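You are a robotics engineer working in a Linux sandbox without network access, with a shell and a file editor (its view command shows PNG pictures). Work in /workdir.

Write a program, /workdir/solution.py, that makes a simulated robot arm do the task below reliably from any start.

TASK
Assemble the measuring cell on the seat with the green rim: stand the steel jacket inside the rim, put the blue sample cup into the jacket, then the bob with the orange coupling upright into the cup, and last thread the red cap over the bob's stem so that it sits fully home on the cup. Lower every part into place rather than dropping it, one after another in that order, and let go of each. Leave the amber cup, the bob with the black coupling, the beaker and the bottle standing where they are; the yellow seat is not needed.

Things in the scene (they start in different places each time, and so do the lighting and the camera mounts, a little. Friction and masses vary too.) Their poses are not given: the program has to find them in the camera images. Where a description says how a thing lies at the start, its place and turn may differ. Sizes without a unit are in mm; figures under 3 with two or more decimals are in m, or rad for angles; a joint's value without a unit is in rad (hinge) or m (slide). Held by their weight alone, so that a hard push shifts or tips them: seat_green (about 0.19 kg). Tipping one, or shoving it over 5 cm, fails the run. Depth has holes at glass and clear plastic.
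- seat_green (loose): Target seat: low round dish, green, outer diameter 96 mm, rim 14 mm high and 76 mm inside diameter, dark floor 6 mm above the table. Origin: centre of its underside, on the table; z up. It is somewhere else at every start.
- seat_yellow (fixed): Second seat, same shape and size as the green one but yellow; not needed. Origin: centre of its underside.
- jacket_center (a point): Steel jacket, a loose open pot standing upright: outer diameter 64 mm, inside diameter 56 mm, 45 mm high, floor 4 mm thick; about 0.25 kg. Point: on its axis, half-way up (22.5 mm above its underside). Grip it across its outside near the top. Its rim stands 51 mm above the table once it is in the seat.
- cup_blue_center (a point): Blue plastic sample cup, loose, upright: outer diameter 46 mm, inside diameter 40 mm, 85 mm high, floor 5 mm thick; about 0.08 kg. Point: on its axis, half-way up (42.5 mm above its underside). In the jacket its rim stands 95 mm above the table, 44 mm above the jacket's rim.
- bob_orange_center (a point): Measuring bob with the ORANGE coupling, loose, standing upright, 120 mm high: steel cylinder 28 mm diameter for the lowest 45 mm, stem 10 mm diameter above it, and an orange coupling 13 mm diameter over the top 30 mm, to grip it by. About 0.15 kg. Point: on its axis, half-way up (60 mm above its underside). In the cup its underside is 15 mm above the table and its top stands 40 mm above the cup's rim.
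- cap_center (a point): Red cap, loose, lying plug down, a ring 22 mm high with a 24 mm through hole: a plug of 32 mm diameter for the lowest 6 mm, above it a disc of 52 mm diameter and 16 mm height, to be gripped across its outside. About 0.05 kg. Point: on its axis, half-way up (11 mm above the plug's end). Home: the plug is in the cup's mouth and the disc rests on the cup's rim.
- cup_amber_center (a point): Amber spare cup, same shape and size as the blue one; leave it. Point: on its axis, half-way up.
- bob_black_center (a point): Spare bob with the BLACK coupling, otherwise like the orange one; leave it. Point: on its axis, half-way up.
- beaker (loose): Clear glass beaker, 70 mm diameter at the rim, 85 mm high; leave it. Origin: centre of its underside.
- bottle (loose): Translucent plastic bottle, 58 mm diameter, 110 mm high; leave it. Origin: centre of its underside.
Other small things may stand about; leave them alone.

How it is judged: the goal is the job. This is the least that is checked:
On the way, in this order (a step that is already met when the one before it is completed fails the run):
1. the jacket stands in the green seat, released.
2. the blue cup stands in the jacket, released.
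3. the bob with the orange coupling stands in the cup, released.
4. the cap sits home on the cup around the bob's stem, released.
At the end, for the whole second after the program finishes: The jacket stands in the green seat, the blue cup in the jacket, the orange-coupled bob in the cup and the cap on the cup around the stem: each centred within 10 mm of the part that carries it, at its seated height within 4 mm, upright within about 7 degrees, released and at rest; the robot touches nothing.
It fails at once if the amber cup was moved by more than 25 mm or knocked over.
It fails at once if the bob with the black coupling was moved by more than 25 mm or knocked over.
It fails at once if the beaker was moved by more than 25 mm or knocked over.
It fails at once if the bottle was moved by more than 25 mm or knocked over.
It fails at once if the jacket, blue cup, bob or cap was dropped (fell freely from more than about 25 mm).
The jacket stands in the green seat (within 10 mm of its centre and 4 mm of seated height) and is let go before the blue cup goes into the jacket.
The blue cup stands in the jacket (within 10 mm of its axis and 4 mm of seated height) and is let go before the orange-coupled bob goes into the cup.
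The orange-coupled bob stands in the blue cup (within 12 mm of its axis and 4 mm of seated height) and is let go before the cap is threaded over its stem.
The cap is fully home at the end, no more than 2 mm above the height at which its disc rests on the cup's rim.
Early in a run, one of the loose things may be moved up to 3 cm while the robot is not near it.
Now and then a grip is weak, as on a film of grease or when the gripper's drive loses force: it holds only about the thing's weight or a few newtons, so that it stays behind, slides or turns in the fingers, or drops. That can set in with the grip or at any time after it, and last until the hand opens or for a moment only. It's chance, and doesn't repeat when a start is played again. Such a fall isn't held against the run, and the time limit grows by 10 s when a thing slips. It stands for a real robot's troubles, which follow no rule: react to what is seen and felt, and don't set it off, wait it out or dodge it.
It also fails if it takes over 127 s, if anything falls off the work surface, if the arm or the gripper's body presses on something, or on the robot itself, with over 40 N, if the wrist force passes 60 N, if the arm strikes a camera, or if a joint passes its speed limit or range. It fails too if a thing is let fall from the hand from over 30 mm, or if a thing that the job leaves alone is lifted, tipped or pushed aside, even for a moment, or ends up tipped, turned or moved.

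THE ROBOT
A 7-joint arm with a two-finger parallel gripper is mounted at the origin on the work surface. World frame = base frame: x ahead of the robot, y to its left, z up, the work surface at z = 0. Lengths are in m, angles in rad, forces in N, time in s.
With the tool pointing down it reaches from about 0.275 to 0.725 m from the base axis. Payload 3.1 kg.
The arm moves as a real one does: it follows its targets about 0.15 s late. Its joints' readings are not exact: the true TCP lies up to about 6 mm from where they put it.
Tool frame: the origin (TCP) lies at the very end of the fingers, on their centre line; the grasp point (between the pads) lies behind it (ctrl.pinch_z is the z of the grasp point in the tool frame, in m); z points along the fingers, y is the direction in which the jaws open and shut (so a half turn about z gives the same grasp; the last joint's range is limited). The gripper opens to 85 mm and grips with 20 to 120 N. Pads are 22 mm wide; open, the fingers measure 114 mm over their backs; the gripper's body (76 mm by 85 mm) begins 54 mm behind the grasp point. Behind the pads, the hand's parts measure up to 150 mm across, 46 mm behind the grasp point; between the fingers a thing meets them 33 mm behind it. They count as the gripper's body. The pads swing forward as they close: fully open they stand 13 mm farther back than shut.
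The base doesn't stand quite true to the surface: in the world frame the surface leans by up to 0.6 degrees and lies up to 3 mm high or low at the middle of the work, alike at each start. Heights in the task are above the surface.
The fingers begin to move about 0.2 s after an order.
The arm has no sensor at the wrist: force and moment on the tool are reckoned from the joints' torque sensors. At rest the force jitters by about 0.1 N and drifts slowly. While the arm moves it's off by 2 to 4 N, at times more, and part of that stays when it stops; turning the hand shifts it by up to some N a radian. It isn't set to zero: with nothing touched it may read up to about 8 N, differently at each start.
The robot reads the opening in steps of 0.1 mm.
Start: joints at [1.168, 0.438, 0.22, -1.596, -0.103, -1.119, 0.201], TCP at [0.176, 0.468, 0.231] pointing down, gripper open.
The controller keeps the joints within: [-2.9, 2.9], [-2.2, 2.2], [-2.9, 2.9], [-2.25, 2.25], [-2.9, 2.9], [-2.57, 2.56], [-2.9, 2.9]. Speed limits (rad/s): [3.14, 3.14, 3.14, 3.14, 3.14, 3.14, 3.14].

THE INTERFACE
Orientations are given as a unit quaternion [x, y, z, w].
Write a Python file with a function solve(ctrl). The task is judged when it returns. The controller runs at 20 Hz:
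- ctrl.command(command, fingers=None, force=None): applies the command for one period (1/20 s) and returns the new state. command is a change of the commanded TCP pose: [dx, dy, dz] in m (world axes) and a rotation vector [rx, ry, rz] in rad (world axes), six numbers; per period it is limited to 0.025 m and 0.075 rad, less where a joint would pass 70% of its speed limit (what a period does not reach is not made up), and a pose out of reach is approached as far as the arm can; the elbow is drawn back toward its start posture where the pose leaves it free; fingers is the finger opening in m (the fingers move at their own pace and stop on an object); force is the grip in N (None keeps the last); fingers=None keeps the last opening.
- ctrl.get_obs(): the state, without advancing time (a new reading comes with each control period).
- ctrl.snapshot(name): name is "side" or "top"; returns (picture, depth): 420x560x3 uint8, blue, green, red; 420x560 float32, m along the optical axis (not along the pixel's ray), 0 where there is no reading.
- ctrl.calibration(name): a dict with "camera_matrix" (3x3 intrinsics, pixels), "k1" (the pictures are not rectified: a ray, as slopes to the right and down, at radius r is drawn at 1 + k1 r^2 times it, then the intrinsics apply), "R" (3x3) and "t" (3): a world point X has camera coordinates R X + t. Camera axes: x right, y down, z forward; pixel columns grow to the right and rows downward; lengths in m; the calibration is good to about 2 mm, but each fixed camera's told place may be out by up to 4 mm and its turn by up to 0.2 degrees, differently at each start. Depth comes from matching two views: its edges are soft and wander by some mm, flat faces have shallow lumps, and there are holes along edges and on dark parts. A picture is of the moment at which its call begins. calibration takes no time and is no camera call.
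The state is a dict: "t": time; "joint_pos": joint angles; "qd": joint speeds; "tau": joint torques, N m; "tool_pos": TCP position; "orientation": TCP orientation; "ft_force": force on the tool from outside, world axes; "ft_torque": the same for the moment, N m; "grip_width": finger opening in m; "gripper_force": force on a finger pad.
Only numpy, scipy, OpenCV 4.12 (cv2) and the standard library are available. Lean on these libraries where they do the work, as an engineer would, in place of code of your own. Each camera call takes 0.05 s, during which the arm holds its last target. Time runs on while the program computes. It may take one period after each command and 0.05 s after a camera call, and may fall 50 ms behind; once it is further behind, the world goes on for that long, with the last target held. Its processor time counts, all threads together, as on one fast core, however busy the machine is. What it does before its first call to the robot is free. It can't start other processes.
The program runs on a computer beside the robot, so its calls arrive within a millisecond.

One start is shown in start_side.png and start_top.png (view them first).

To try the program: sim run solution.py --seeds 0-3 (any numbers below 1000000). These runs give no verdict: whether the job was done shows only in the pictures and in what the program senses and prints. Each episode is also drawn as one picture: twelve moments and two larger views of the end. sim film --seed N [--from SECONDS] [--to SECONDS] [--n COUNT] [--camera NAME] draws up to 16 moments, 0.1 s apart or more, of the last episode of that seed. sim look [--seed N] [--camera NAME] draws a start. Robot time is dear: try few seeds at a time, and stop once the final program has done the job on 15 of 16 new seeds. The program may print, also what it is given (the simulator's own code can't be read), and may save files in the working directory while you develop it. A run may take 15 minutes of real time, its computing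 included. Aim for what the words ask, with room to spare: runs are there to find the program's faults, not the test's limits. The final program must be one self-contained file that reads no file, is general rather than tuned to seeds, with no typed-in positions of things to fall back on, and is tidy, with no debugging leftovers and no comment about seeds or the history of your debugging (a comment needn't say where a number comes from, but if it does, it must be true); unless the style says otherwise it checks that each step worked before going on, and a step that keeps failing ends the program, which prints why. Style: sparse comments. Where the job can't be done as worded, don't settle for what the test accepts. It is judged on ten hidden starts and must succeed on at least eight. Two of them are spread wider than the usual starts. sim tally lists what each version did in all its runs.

```bash
cd /workdir; ls -la; sim --help; nproc; python3 -c "import cv2,scipy,numpy;print(cv2.__version__,scipy.__version__,numpy.__version__)"; pip list 2>/dev/null
```

View /workdir/start_side.png

View /workdir/start_top.png

```text
total 584
drwxr-xr-x  3 agent agent   4096 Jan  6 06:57 .
drwxr-xr-x 23 root  root    4096 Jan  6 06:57 ..
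drwxr-xr-x  2 agent agent   4096 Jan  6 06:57 pics
-rw-r--r--  1 agent agent 300515 Jan  1  1970 start_side.png
-rw-r--r--  1 agent agent 282257 Jan  1  1970 start_top.png
usage: sim [-h] {run,look,film,tally} ...

positional arguments:
  {run,look,film,tally}

options:
  -h, --help            show this help message and exit
4
4.12.0 1.16.1 2.3.5
```

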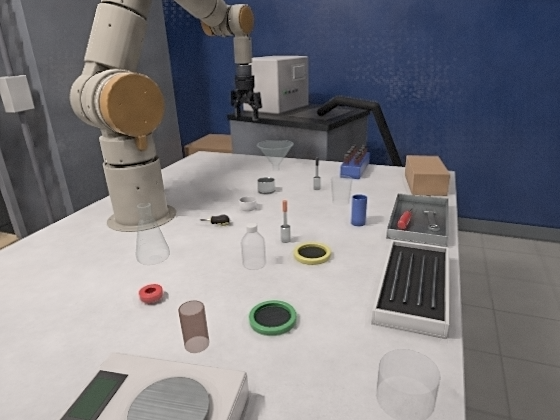

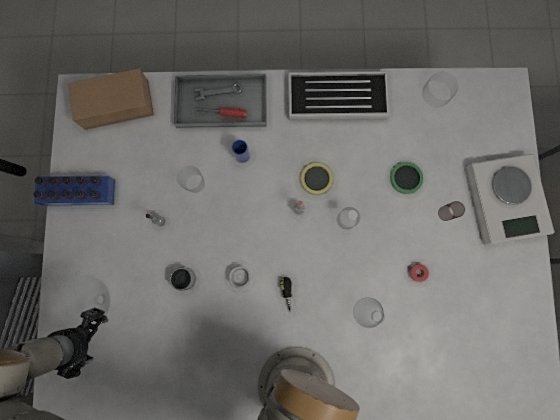

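```bash
cd /workdir; for c in run look film tally; do sim $c --help; done; ls pics; sim tally
```

```text
usage: sim run [-h] [--seeds SEEDS] [--film] program

positional arguments:
  program

options:
  -h, --help     show this help message and exit
  --seeds SEEDS
  --film
usage: sim look [-h] [--seed SEED] [--camera CAMERA]

options:
  -h, --help       show this help message and exit
  --seed SEED
  --camera CAMERA
usage: sim film [-h] [--seed SEED] [--from START] [--to STOP] [--n N]
                [--camera CAMERA]

options:
  -h, --help       show this help message and exit
  --seed SEED
  --from START
  --to STOP
  --n N
  --camera CAMERA
usage: sim tally [-h] [program]

positional arguments:
  program

options:
  -h, --help  show this help message and exit
no runs yet
```

```bash
cd /workdir; mkdir -p data; cat > cap.py <<'E'
import numpy as np, pickle, time, os, glob
def solve(ctrl):
    d={'obs':ctrl.get_obs(),'pinch':ctrl.pinch_z}
    for n in('top','side'):
        d[n]=[ctrl.snapshot(n) for _ in range(3)]
        d[n+'_cal']=ctrl.calibration(n)
    print(d['obs'],d['pinch'],d['top_cal'],d['side_cal'],[a for a in dir(ctrl) if a[0]!='_'])
    k=len(glob.glob('/workdir/data/c*.pkl'))
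    pickle.dump(d,open('/workdir/data/c%d_%d.pkl'%(k,os.getpid()),'wb'))
E
time sim run cap.py --seeds 0-7; ls data pics
```

```text
seed 0: ran (1.6 s)
  peaks (forces smoothed over 0.04 s; joint_speed as a share of its limit): {'wrist_N': 0.41, 'joint_speed': 0.0}
  printed:
    {'t': 0.0, 'joint_pos': array([ 1.16849224,  0.44525492,  0.22069782, -1.60165083, -0.10168815,
           -1.11936385,  0.20130685]), 'qd': array([-0.00943571, -0.00359668, -0.00877708,  0.00230986, -0.00244045,
            0.00130164,  0.00015776]), 'tau': array([-2.38520720e-02, -6.32386356e+01, -3.26911278e+00,  2.05460969e+01,
           -1.44485028e+00, -4.59848862e-01, -3.53150038e-02]), 'tool_pos': array([0.17351316, 0.46468268, 0.22576931]), 'orientation': array([ 0.82161164,  0.57000802, -0.00576097,  0.00346109]), 'ft_force': array([ 1.49204467,  1.01398557, -1.58017527]), 'ft_torque': array([ 0.12865204, -0.32016956, -0.08422534]), 'gripper_force': 0.0, 'grip_width': 0.085351} -0.0187 {'camera_matrix': array([[409.87707481,   0.        , 278.0442041 ],
           [  0.        , 409.87707481, 207.63003401],
           [  0.        ,   0.        ,   1.        ]]), 'k1': -0.02988649308198584, 'R': array([[ 0.01231446, -0.99991284, -0.00476086],
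           [-0.9854714 , -0.01132975, -0.16946316],
           [ 0.16939445,  0.00677854, -0.98552502]]), 't': array([0.02692201, 0.49894239, 1.13850458])} {'camera_matrix': array([[399.80265069,   0.        , 286.98080705],
           [  0.        , 399.80265069, 212.6428275 ],
           [  0.        ,   0.        ,   1.        ]]), 'k1': -0.036544843350975145, 'R': array([[ 0.93947735,  0.3421778 , -0.01722364],
           [ 0.12293859, -0.38360878, -0.91527614],
           [-0.31979432,  0.85776375, -0.40245862]]), 't': array([-0.4770681 ,  0.01360815,  1.30926778])} ['PlanningError', 'calibration', 'command', 'get_obs', 'pinch_z', 'snapshot']
seed 1: ran (1.6 s)
  peaks (forces smoothed over 0.04 s; joint_speed as a share of its limit): {'wrist_N': 0.41, 'joint_speed': 0.0}
  printed:
    {'t': 0.0, 'joint_pos': array([ 1.16849707,  0.44525935,  0.22069107, -1.60165564, -0.10168679,
           -1.11935105,  0.20129729]), 'qd': array([-0.00932133, -0.00330621, -0.00728481,  0.0029865 , -0.00234227,
            0.00070794,  0.00038185]), 'tau': array([-2.97818211e-01, -6.28347602e+01, -3.13963598e+00,  2.17731050e+01,
           -1.94428142e+00,  5.00407335e-01, -4.08190234e-02]), 'tool_pos': array([0.17351325, 0.46468331, 0.22576585]), 'orientation': array([ 0.82160934,  0.57001136, -0.00575985,  0.00346008]), 'ft_force': array([-0.36113839, -2.2883421 , -0.44312981]), 'ft_torque': array([-0.08821432,  0.02572551, -0.08760272]), 'gripper_force': 0.0, 'grip_width': 0.085351} -0.0187 {'camera_matrix': array([[409.87707481,   0.        , 278.0442041 ],
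           [  0.        , 409.87707481, 207.63003401],
           [  0.        ,   0.        ,   1.        ]]), 'k1': -0.02988649308198584, 'R': array([[ 0.01425742, -0.99964254,  0.02261679],
           [-0.98453334, -0.01798481, -0.17427174],
           [ 0.17461621, -0.01978232, -0.98443783]]), 't': array([0.01365008, 0.50379223, 1.12022015])} {'camera_matrix': array([[399.80265069,   0.        , 286.98080705],
           [  0.        , 399.80265069, 212.6428275 ],
           [  0.        ,   0.        ,   1.        ]]), 'k1': -0.036544843350975145, 'R': array([[ 0.92946867,  0.36870485, -0.01203016],
           [ 0.13148971, -0.36158902, -0.92301887],
           [-0.34467151,  0.85633528, -0.38456656]]), 't': array([-0.46026792,  0.02412435,  1.32581121])} ['PlanningError', 'calibration', 'command', 'get_obs', 'pinch_z', 'snapshot']
seed 2: ran (1.6 s)
  peaks (forces smoothed over 0.04 s; joint_speed as a share of its limit): {'wrist_N': 0.41, 'joint_speed': 0.0}
  printed:
    {'t': 0.0, 'joint_pos': array([ 1.16850358,  0.44525952,  0.22069418, -1.60165128, -0.10169205,
           -1.11934717,  0.20130052]), 'qd': array([-0.00816597, -0.00299413, -0.00766057,  0.00173964, -0.00243882,
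            0.00030884,  0.00014007]), 'tau': array([-7.33965405e-01, -6.34977712e+01, -3.96188280e+00,  2.11600231e+01,
           -2.05084668e+00, -1.12076136e-01,  3.74376700e-03]), 'tool_pos': array([0.17351136, 0.46468869, 0.22576722]), 'orientation': array([ 0.82160708,  0.57001467, -0.00575563,  0.00345832]), 'ft_force': array([-0.12812928,  0.21465521, -1.70779822]), 'ft_torque': array([0.04830191, 0.11684712, 0.00883807]), 'gripper_force': 0.0, 'grip_width': 0.085351} -0.0187 {'camera_matrix': array([[409.87707481,   0.        , 278.0442041 ],
           [  0.        , 409.87707481, 207.63003401],
           [  0.        ,   0.        ,   1.        ]]), 'k1': -0.02988649308198584, 'R': array([[ 0.00234088, -0.99935856, -0.03573507],
           [-0.98575295,  0.00370402, -0.16815883],
           [ 0.16818333,  0.03561959, -0.98511198]]), 't': array([0.05896041, 0.49193862, 1.12102809])} {'camera_matrix': array([[399.80265069,   0.        , 286.98080705],
           [  0.        , 399.80265069, 212.6428275 ],
           [  0.        ,   0.        ,   1.        ]]), 'k1': -0.036544843350975145, 'R': array([[ 0.93446809,  0.35561529,  0.01752551],
           [ 0.15250501, -0.35529551, -0.92222954],
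           [-0.32173219,  0.86446681, -0.38624543]]), 't': array([-0.48185883,  0.02432519,  1.30401406])} ['PlanningError', 'calibration', 'command', 'get_obs', 'pinch_z', 'snapshot']
seed 3: ran (1.6 s)
  peaks (forces smoothed over 0.04 s; joint_speed as a share of its limit): {'wrist_N': 0.41, 'joint_speed': 0.0}
  printed:
    {'t': 0.0, 'joint_pos': array([ 1.16849889,  0.44525865,  0.22068935, -1.60165183, -0.10168028,
           -1.1193536 ,  0.20130204]), 'qd': array([-8.57424716e-03, -2.83976604e-03, -8.28366125e-03,  1.92174777e-03,
           -2.81776246e-03, -3.61674818e-04,  3.80687575e-05]), 'tau': array([-3.00906866e-01, -6.16195457e+01, -3.49230966e+00,  1.96787371e+01,
           -1.48117493e+00, -3.25074750e-01,  4.76159647e-02]), 'tool_pos': array([0.17351141, 0.46468429, 0.22576696]), 'orientation': array([ 0.82161154,  0.57000819, -0.00576096,  0.00345781]), 'ft_force': array([0.88043618, 0.87180971, 1.7919739 ]), 'ft_torque': array([ 0.11607296, -0.09726562, -0.01536678]), 'gripper_force': 0.0, 'grip_width': 0.085351} -0.0187 {'camera_matrix': array([[409.87707481,   0.        , 278.0442041 ],
           [  0.        , 409.87707481, 207.63003401],
           [  0.        ,   0.        ,   1.        ]]), 'k1': -0.02988649308198584, 'R': array([[ 0.01466816, -0.99983296, -0.01090413],
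           [-0.99157111, -0.01314122, -0.12889546],
           [ 0.12873063,  0.01270288, -0.99159824]]), 't': array([0.02189652, 0.48064697, 1.1698657 ])} {'camera_matrix': array([[399.80265069,   0.        , 286.98080705],
           [  0.        , 399.80265069, 212.6428275 ],
           [  0.        ,   0.        ,   1.        ]]), 'k1': -0.036544843350975145, 'R': array([[ 0.92994333,  0.36766713,  0.00512697],
           [ 0.15026148, -0.36725778, -0.91790153],
           [-0.3355993 ,  0.85436679, -0.39677513]]), 't': array([-4.75664806e-01, -4.37437562e-05,  1.31186655e+00])} ['PlanningError', 'calibration', 'command', 'get_obs', 'pinch_z', 'snapshot']
seed 4: ran (1.6 s)
  peaks (forces smoothed over 0.04 s; joint_speed as a share of its limit): {'wrist_N': 0.41, 'joint_speed': 0.0}
  printed:
    {'t': 0.0, 'joint_pos': array([ 1.16849821,  0.44525956,  0.22069282, -1.60164795, -0.10168578,
           -1.11935393,  0.20129155]), 'qd': array([-8.87969067e-03, -3.62008382e-03, -8.48838894e-03,  2.49432195e-03,
           -2.51778053e-03, -4.24464640e-05,  3.60407863e-05]), 'tau': array([ -1.71151612, -63.17718013,  -4.63312316,  21.73558604,
            -2.93080326,   0.52252493,  -0.21243987]), 'tool_pos': array([0.17351245, 0.46468668, 0.22576785]), 'orientation': array([ 0.82160726,  0.57001437, -0.00575869,  0.00345789]), 'ft_force': array([-3.18392072, -1.06258813, -0.50537419]), 'ft_torque': array([-0.12571475,  0.48542534, -0.18884828]), 'gripper_force': 0.0, 'grip_width': 0.085351} -0.0187 {'camera_matrix': array([[409.87707481,   0.        , 278.0442041 ],
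           [  0.        , 409.87707481, 207.63003401],
           [  0.        ,   0.        ,   1.        ]]), 'k1': -0.02988649308198584, 'R': array([[-0.02573323, -0.99962052, -0.00982976],
           [-0.98522594,  0.02702565, -0.16911375],
           [ 0.16931522,  0.00533269, -0.98554752]]), 't': array([0.03593002, 0.51699165, 1.14337615])} {'camera_matrix': array([[399.80265069,   0.        , 286.98080705],
           [  0.        , 399.80265069, 212.6428275 ],
           [  0.        ,   0.        ,   1.        ]]), 'k1': -0.036544843350975145, 'R': array([[ 0.94554642,  0.32468953, -0.02277432],
           [ 0.11388116, -0.39556351, -0.91135097],
           [-0.30491481,  0.85913108, -0.41099968]]), 't': array([-0.4927838 ,  0.00694058,  1.28906916])} ['PlanningError', 'calibration', 'command', 'get_obs', 'pinch_z', 'snapshot']
seed 5: ran (1.6 s)
  peaks (forces smoothed over 0.04 s; joint_speed as a share of its limit): {'wrist_N': 0.41, 'joint_speed': 0.0}
  printed:
    {'t': 0.0, 'joint_pos': array([ 1.16849926,  0.44525443,  0.22069156, -1.6016592 , -0.10168486,
           -1.11936001,  0.20129008]), 'qd': array([-0.00903718, -0.00396608, -0.00789146,  0.00229766, -0.002473  ,
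           -0.00087225, -0.00041744]), 'tau': array([ -0.82940126, -63.15184993,  -3.7807535 ,  21.41151789,
            -1.94109137,   0.38794107,   0.2233855 ]), 'tool_pos': array([0.17351071, 0.46467959, 0.22576716]), 'orientation': array([ 0.82160666,  0.57001518, -0.00576283,  0.00346253]), 'ft_force': array([-0.53909815, -0.91207389, -0.45716466]), 'ft_torque': array([-0.25281997,  0.07418295,  0.15497588]), 'gripper_force': 0.0, 'grip_width': 0.085351} -0.0187 {'camera_matrix': array([[409.87707481,   0.        , 278.0442041 ],
           [  0.        , 409.87707481, 207.63003401],
           [  0.        ,   0.        ,   1.        ]]), 'k1': -0.02988649308198584, 'R': array([[-5.50464302e-03, -9.99984815e-01,  2.62133077e-04],
           [-9.87136590e-01,  5.39203063e-03, -1.59788233e-01],
           [ 1.59784393e-01, -1.13833833e-03, -9.87151281e-01]]), 't': array([0.02574702, 0.49448207, 1.1577646 ])} {'camera_matrix': array([[399.80265069,   0.        , 286.98080705],
           [  0.        , 399.80265069, 212.6428275 ],
           [  0.        ,   0.        ,   1.        ]]), 'k1': -0.036544843350975145, 'R': array([[ 0.93303589,  0.35927728, -0.01907517],
           [ 0.12447241, -0.37208817, -0.91981358],
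           [-0.33756576,  0.85584475, -0.39189173]]), 't': array([-0.46005593,  0.03541304,  1.32701703])} ['PlanningError', 'calibration', 'command', 'get_obs', 'pinch_z', 'snapshot']
seed 6: ran (1.6 s)
  peaks (forces smoothed over 0.04 s; joint_speed as a share of its limit): {'wrist_N': 0.41, 'joint_speed': 0.0}
  printed:
    {'t': 0.0, 'joint_pos': array([ 1.1684918 ,  0.44525363,  0.22069139, -1.6016539 , -0.10169365,
           -1.11934801,  0.20129845]), 'qd': array([-8.60198388e-03, -3.68131460e-03, -8.37890392e-03,  2.55217631e-03,
           -2.65856759e-03, -9.02329556e-05,  1.10112442e-04]), 'tau': array([ -1.00382258, -62.35738518,  -4.29187751,  19.84537194,
            -1.72448521,  -0.65733368,   0.22689776]), 'tool_pos': array([0.17351851, 0.46468502, 0.22576961]), 'orientation': array([ 0.8216103 ,  0.57001004, -0.00575356,  0.00345892]), 'ft_force': array([0.2361106 , 1.93769301, 0.06244371]), 'ft_torque': array([ 0.27848476, -0.03940425,  0.21612445]), 'gripper_force': 0.0, 'grip_width': 0.085351} -0.0187 {'camera_matrix': array([[409.87707481,   0.        , 278.0442041 ],
           [  0.        , 409.87707481, 207.63003401],
           [  0.        ,   0.        ,   1.        ]]), 'k1': -0.02988649308198584, 'R': array([[ 0.01754064, -0.99981621,  0.00773775],
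           [-0.98199768, -0.01868274, -0.1879668 ],
           [ 0.18807682, -0.00430139, -0.9821449 ]]), 't': array([0.01460997, 0.51405353, 1.11058877])} {'camera_matrix': array([[399.80265069,   0.        , 286.98080705],
           [  0.        , 399.80265069, 212.6428275 ],
           [  0.        ,   0.        ,   1.        ]]), 'k1': -0.036544843350975145, 'R': array([[ 0.93802772,  0.34651076, -0.00585518],
           [ 0.13238243, -0.37387969, -0.91798087],
           [-0.32027938,  0.86031638, -0.39658145]]), 't': array([-0.48748514,  0.01036686,  1.28493165])} ['PlanningError', 'calibration', 'command', 'get_obs', 'pinch_z', 'snapshot']
seed 7: ran (1.6 s)
  peaks (forces smoothed over 0.04 s; joint_speed as a share of its limit): {'wrist_N': 0.41, 'joint_speed': 0.0}
  printed:
    {'t': 0.0, 'joint_pos': array([ 1.16849357,  0.44525972,  0.22069035, -1.60166106, -0.10168574,
           -1.11935844,  0.2012982 ]), 'qd': array([-0.00861814, -0.00320409, -0.00748744,  0.00186159, -0.00252954,
            0.00042023, -0.00025686]), 'tau': array([-5.12524462e-02, -6.28014397e+01, -3.20673162e+00,  2.13014676e+01,
           -1.69465545e+00,  2.48676153e-01,  5.06413795e-02]), 'tool_pos': array([0.17351372, 0.46467723, 0.2257641 ]), 'orientation': array([ 0.82161072,  0.57000928, -0.00576477,  0.00346451]), 'ft_force': array([ 0.52324672, -1.25057451, -0.08201677]), 'ft_torque': array([-0.15260918, -0.05981025,  0.0054136 ]), 'gripper_force': 0.0, 'grip_width': 0.085351} -0.0187 {'camera_matrix': array([[409.87707481,   0.        , 278.0442041 ],
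           [  0.        , 409.87707481, 207.63003401],
           [  0.        ,   0.        ,   1.        ]]), 'k1': -0.02988649308198584, 'R': array([[ 0.02838077, -0.99944859, -0.01723503],
           [-0.98227911, -0.02468934, -0.1857907 ],
           [ 0.18526273,  0.02220249, -0.98243818]]), 't': array([0.03761547, 0.50381194, 1.12373186])} {'camera_matrix': array([[399.80265069,   0.        , 286.98080705],
           [  0.        , 399.80265069, 212.6428275 ],
           [  0.        ,   0.        ,   1.        ]]), 'k1': -0.036544843350975145, 'R': array([[ 0.94110614,  0.33647809, -0.03319238],
           [ 0.1060703 , -0.38702634, -0.91594743],
           [-0.32104257,  0.85848303, -0.3999232 ]]), 't': array([-0.46679892,  0.01658323,  1.31052853])} ['PlanningError', 'calibration', 'command', 'get_obs', 'pinch_z', 'snapshot']
8 run
data:
c0_906.pkl
c1_908.pkl
c2_904.pkl
c3_902.pkl
c4_1997.pkl
c5_1996.pkl
c6_2061.pkl
c7_2064.pkl

pics:

real	0m11.021s
user	0m0.021s
sys	0m0.004s
```

```bash
cd /workdir; cat > v.py <<'E'
import pickle,glob,cv2,numpy as np
D=[pickle.load(open(f,'rb')) for f in sorted(glob.glob('data/c*.pkl'))]
for n in('top','side'):
    im=[d[n][0][0] for d in D]
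    cv2.imwrite(f'pics/{n}_all.png',np.vstack([np.hstack(im[i:i+3]+[im[0]*0]*(3-len(im[i:i+3]))) for i in(0,3,6)]))
def cloud(dep,c):
    K=c['camera_matrix'];v,u=np.mgrid[:420,:560]
    x=(u-K[0,2])/K[0,0];y=(v-K[1,2])/K[1,1];a,b=x,y
    for _ in range(5):
        s=1+c['k1']*(a*a+b*b);a,b=x/s,y/s
    return (np.dstack([a*dep,b*dep,dep])-c['t'])@c['R']
d=D[0]
for n in('top','side'):
    P=cloud(d[n][0][1],d[n+'_cal'])
    h=cv2.applyColorMap(np.clip((P[...,2]+.01)/.13*255,0,255).astype('u1'),cv2.COLORMAP_TURBO);h[d[n][0][1]==0]=0
    sl=np.s_[100:350,100:480] if n=='top' else np.s_[140:390,80:460]
    cv2.imwrite(f'pics/{n}_h.png',cv2.resize(np.vstack([d[n][0][0][sl],h[sl]]),None,fx=3,fy=3,interpolation=cv2.INTER_NEAREST))
    m=(abs(P[...,2])<.01)&(P[...,0]>.25)&(P[...,0]<.7)&(abs(P[...,1])<.4)
    print(n,P[m][:,2].std(),(d[n][0][1]-d[n][1][1])[m&(d[n][1][1]>0)].std(),(d[n][0][0].astype(float)-d[n][1][0])[m].std())
for d in D:
  for n in('top','side'):
    P=cloud(d[n][0][1],d[n+'_cal'])
    m=(abs(P[...,2])<.012)&(P[...,0]>.25)&(P[...,0]<.7)&(abs(P[...,1])<.4)
    Q=P[m];A=np.c_[Q[:,0]-.5,Q[:,1],np.ones(len(Q))];w=np.linalg.lstsq(A,Q[:,2],rcond=None)[0]
    c=d[n+'_cal'];print(n,w.round(4),(A@w-Q[:,2]).std().round(4),(-c['R'].T@c['t']).round(3))
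E
python3 v.py
```

View /workdir/pics/top_all.png

View /workdir/pics/side_all.png

View /workdir/pics/top_h.png

View /workdir/pics/side_h.png

```text
top 0.0023956669603394836 0.003294516 1.9764181384774282
side 0.0027253354193930517 0.003549285 1.5075636181816139
top [-0.0086  0.0017  0.0063] 0.0025 [0.326 0.013 1.222]
side [-0.0064  0.0025  0.0007] 0.0029 [ 0.883 -0.946  0.523]
top [-0.0093  0.0045  0.0037] 0.0027 [0.299 0.025 1.207]
side [-0.0107  0.0071  0.0015] 0.0024 [ 0.865 -0.955  0.531]
top [-0.007   0.0081  0.    ] 0.003 [0.3   0.045 1.19 ]
side [-0.0084  0.0058  0.0019] 0.0026 [ 0.882 -0.957  0.527]
top [-0.0082  0.0066  0.0028] 0.0026 [0.296 0.017 1.189]
side [-0.0062  0.0065  0.0029] 0.0018 [ 0.866 -0.947  0.535]
top [-0.0082  0.0048  0.0035] 0.0027 [0.303 0.024 1.222]
side [-0.0068  0.0076  0.0046] 0.002 [ 0.873 -0.957  0.544]
top [-0.0085  0.006   0.0003] 0.003 [0.317 0.016 1.215]
side [-0.0063  0.0063  0.0008] 0.0025 [ 0.858 -0.945  0.525]
top [-0.0057  0.0031  0.0027] 0.0028 [0.296 0.029 1.187]
side [-0.0045  0.0043  0.002 ] 0.0026 [ 0.867 -0.933  0.516]
top [-0.004   0.0044  0.001 ] 0.003 [0.286 0.025 1.198]
side [-0.0067  0.0057  0.0029] 0.0023 [ 0.858 -0.962  0.524]
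```

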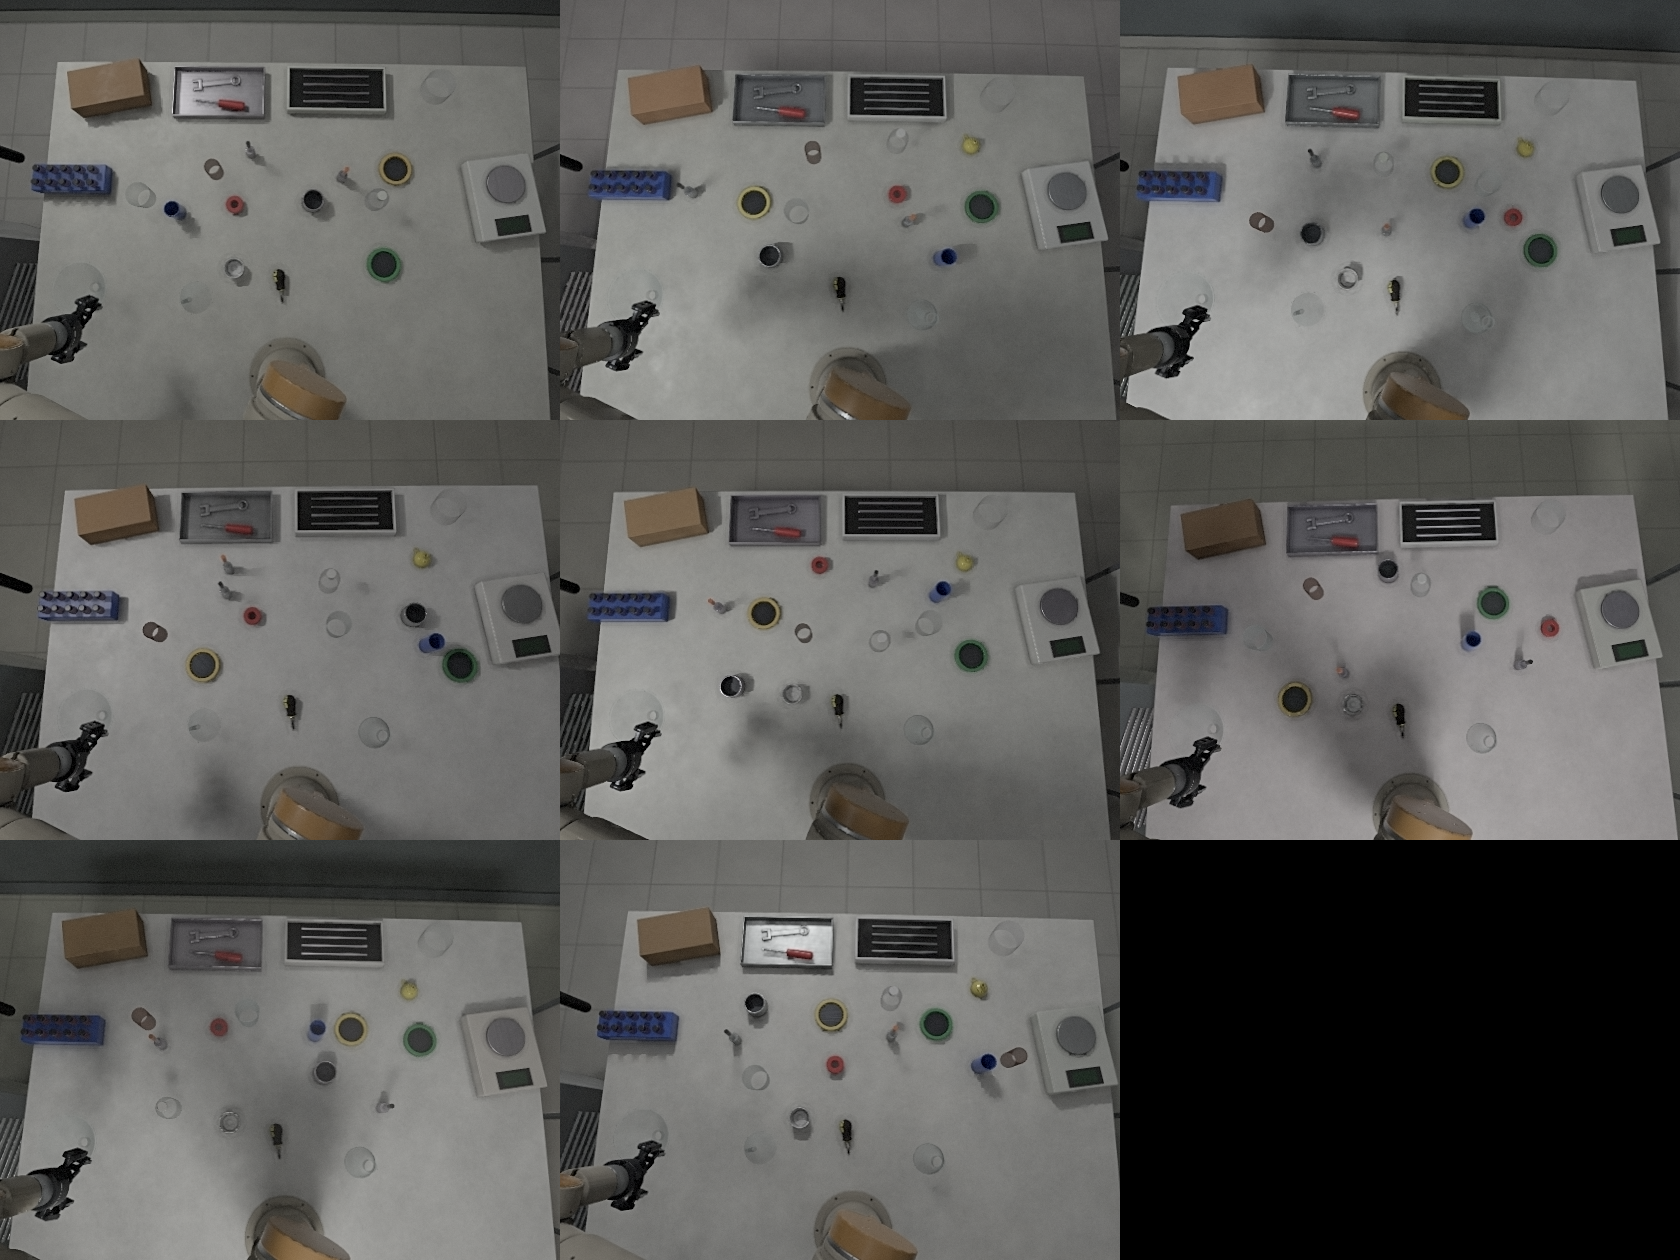

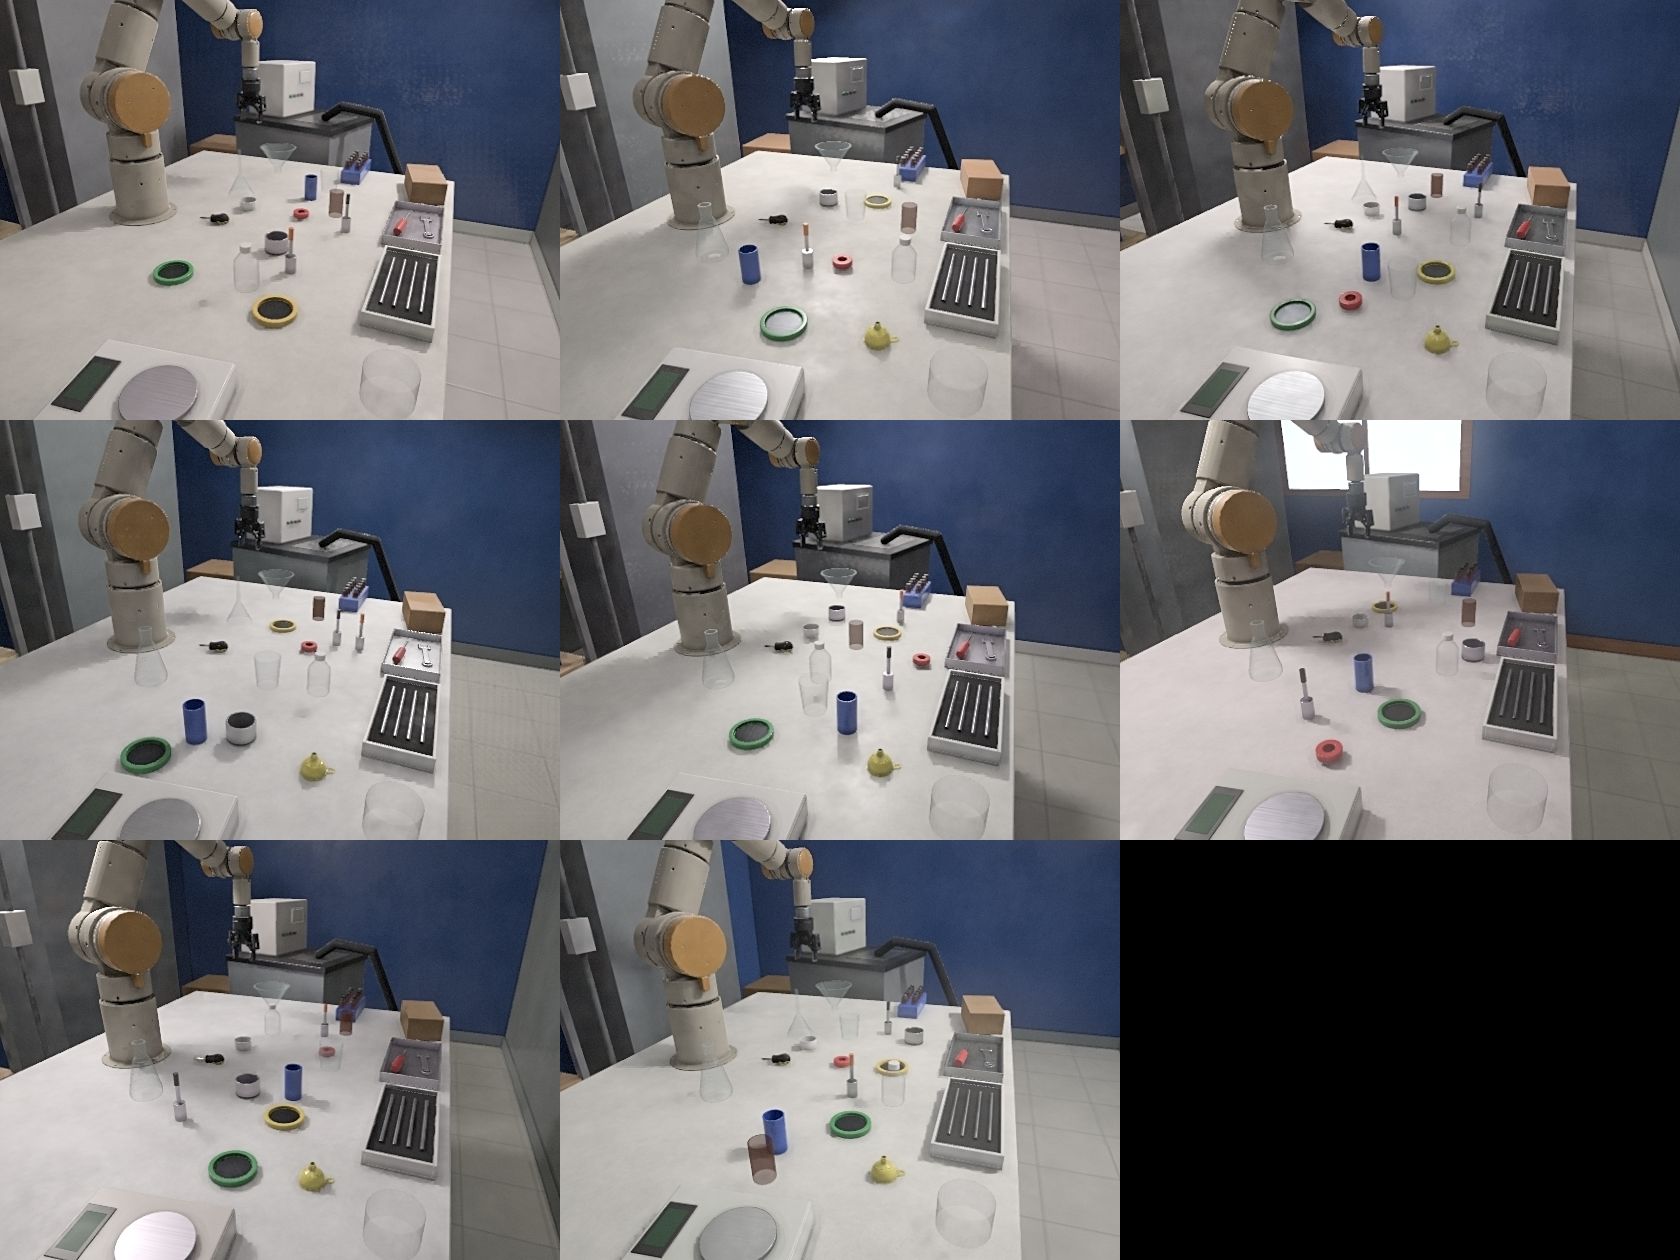

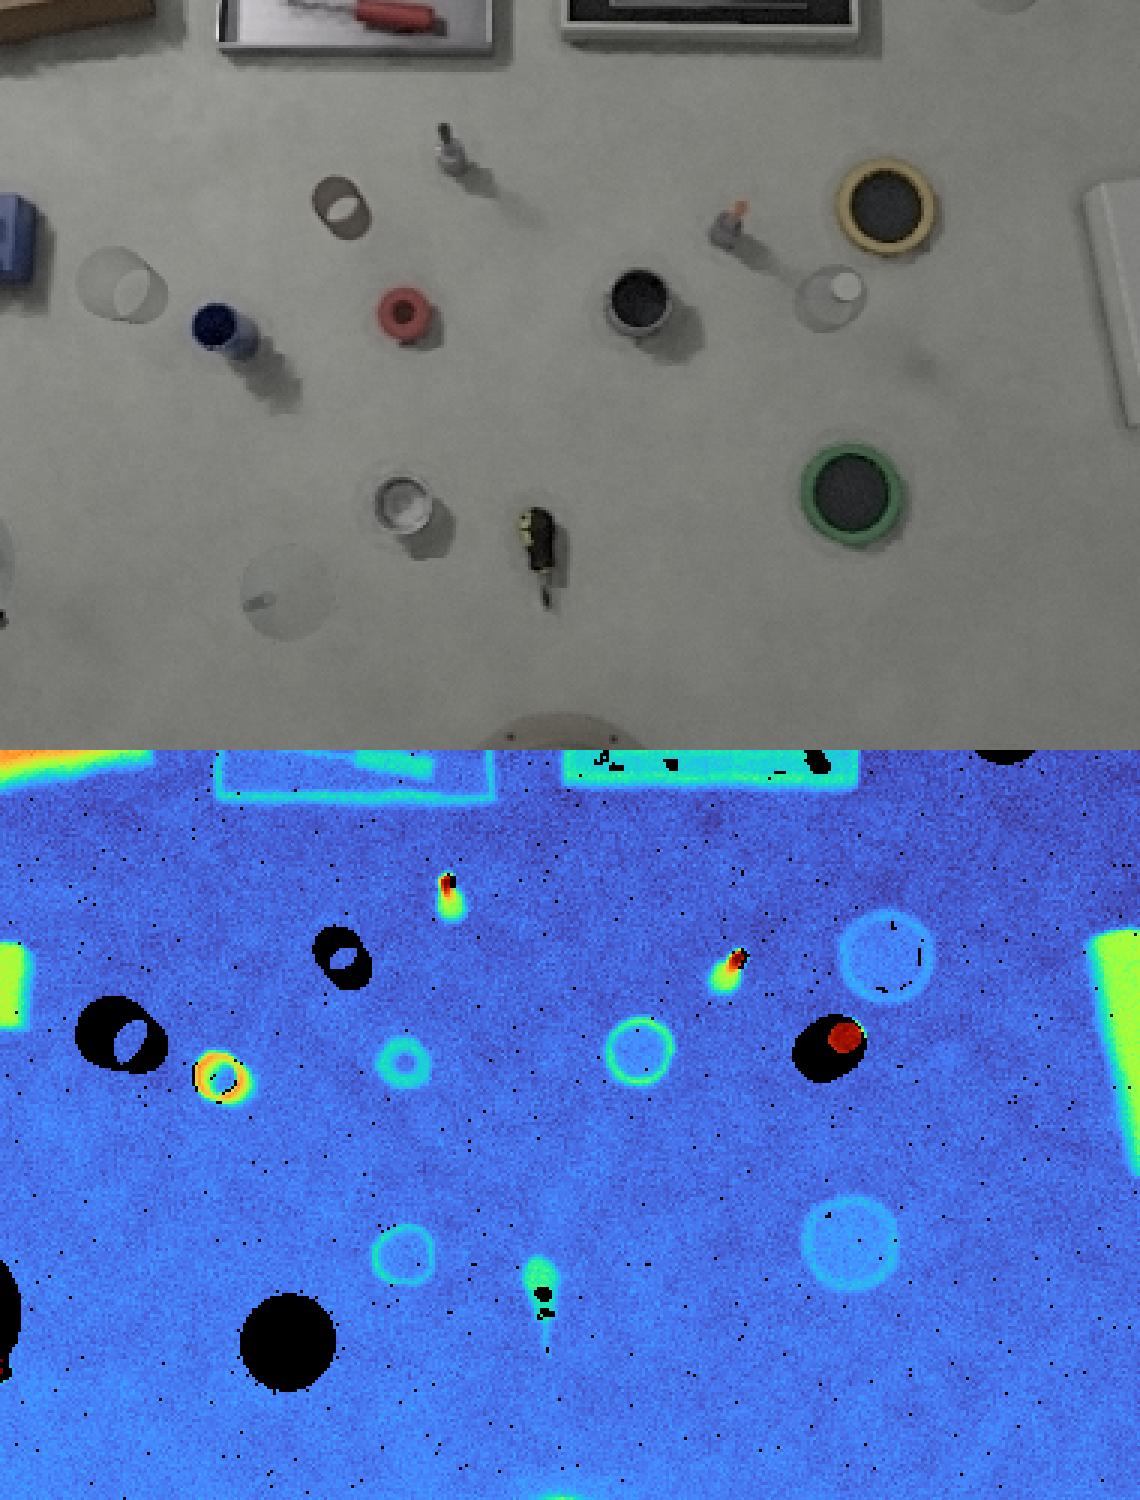

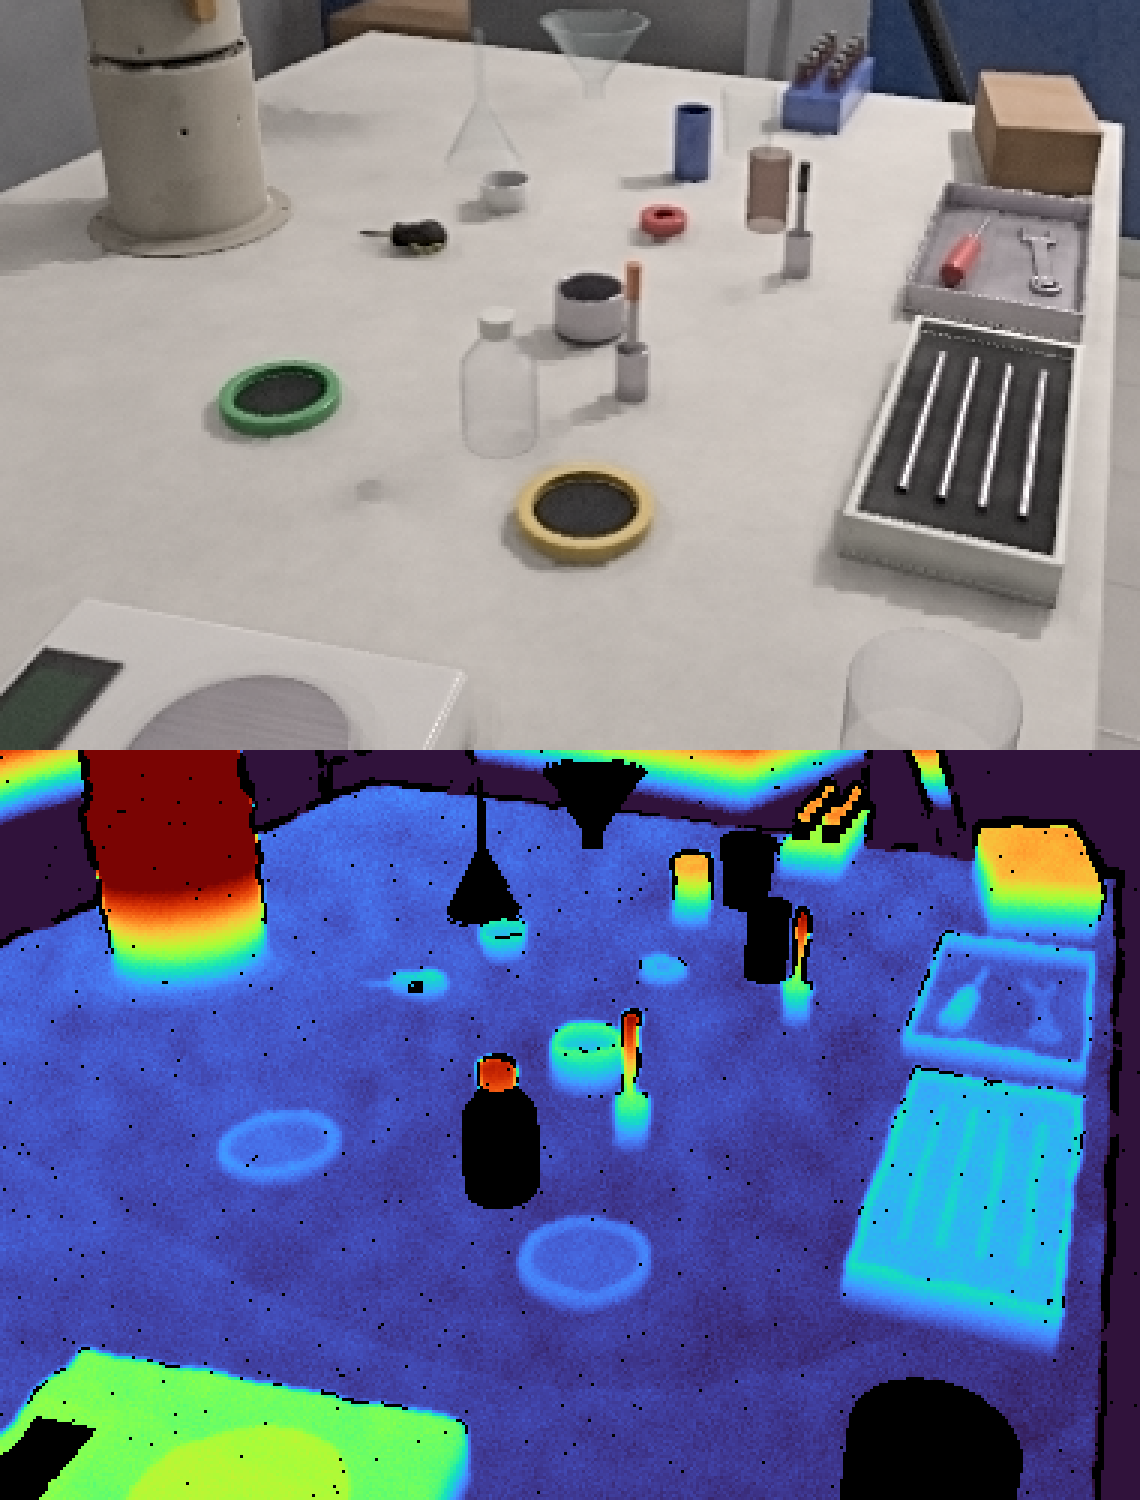

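```bash
cd /workdir; cat >> v.py <<'E'
print()
for d in D[:3]:
  for n in('top','side'):
    Z=[cloud(d[n][i][1],d[n+'_cal'])[...,2] for i in range(3)]
    sl=np.s_[290:340,380:500] if n=='top' else np.s_[300:340,60:180]
    B=[]
    for i in range(3):
        z=Z[i][sl].copy();z[d[n][i][1][sl]==0]=np.median(z);b=cv2.GaussianBlur(z,(0,0),3);B.append(b-cv2.GaussianBlur(z,(0,0),25))
    print(n,B[0].std(),(B[0]-B[1]).std()/1.41,(Z[0][sl]-Z[1][sl])[(d[n][0][1][sl]>0)&(d[n][1][1][sl]>0)].std()/1.41)
cv2.imwrite('pics/z.png',np.vstack([cv2.resize(D[3]['side'][0][0][260:370,110:280],None,fx=8,fy=8,interpolation=cv2.INTER_NEAREST),cv2.resize(D[6]['top'][0][0][170:250,140:310+0],None,fx=8,fy=8,interpolation=cv2.INTER_NEAREST)]))
E
python3 v.py | tail -6
```

View /workdir/pics/z.png

```text
top 0.0007150742508003616 0.0004488535271897389 0.0023921786269334925
side 0.0008884363687813411 0.0003676406855399345 0.0010577328150110819
top 0.0006636802135747522 0.00042829914127595907 0.002371336615709961
side 0.0008404674197835524 0.000377670409480792 0.0010296386085078316
top 0.0006754729732788674 0.00042050172622262803 0.002343258595175003
side 0.002321267597643758 0.0005615060216985323 0.0011847916902022423
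```

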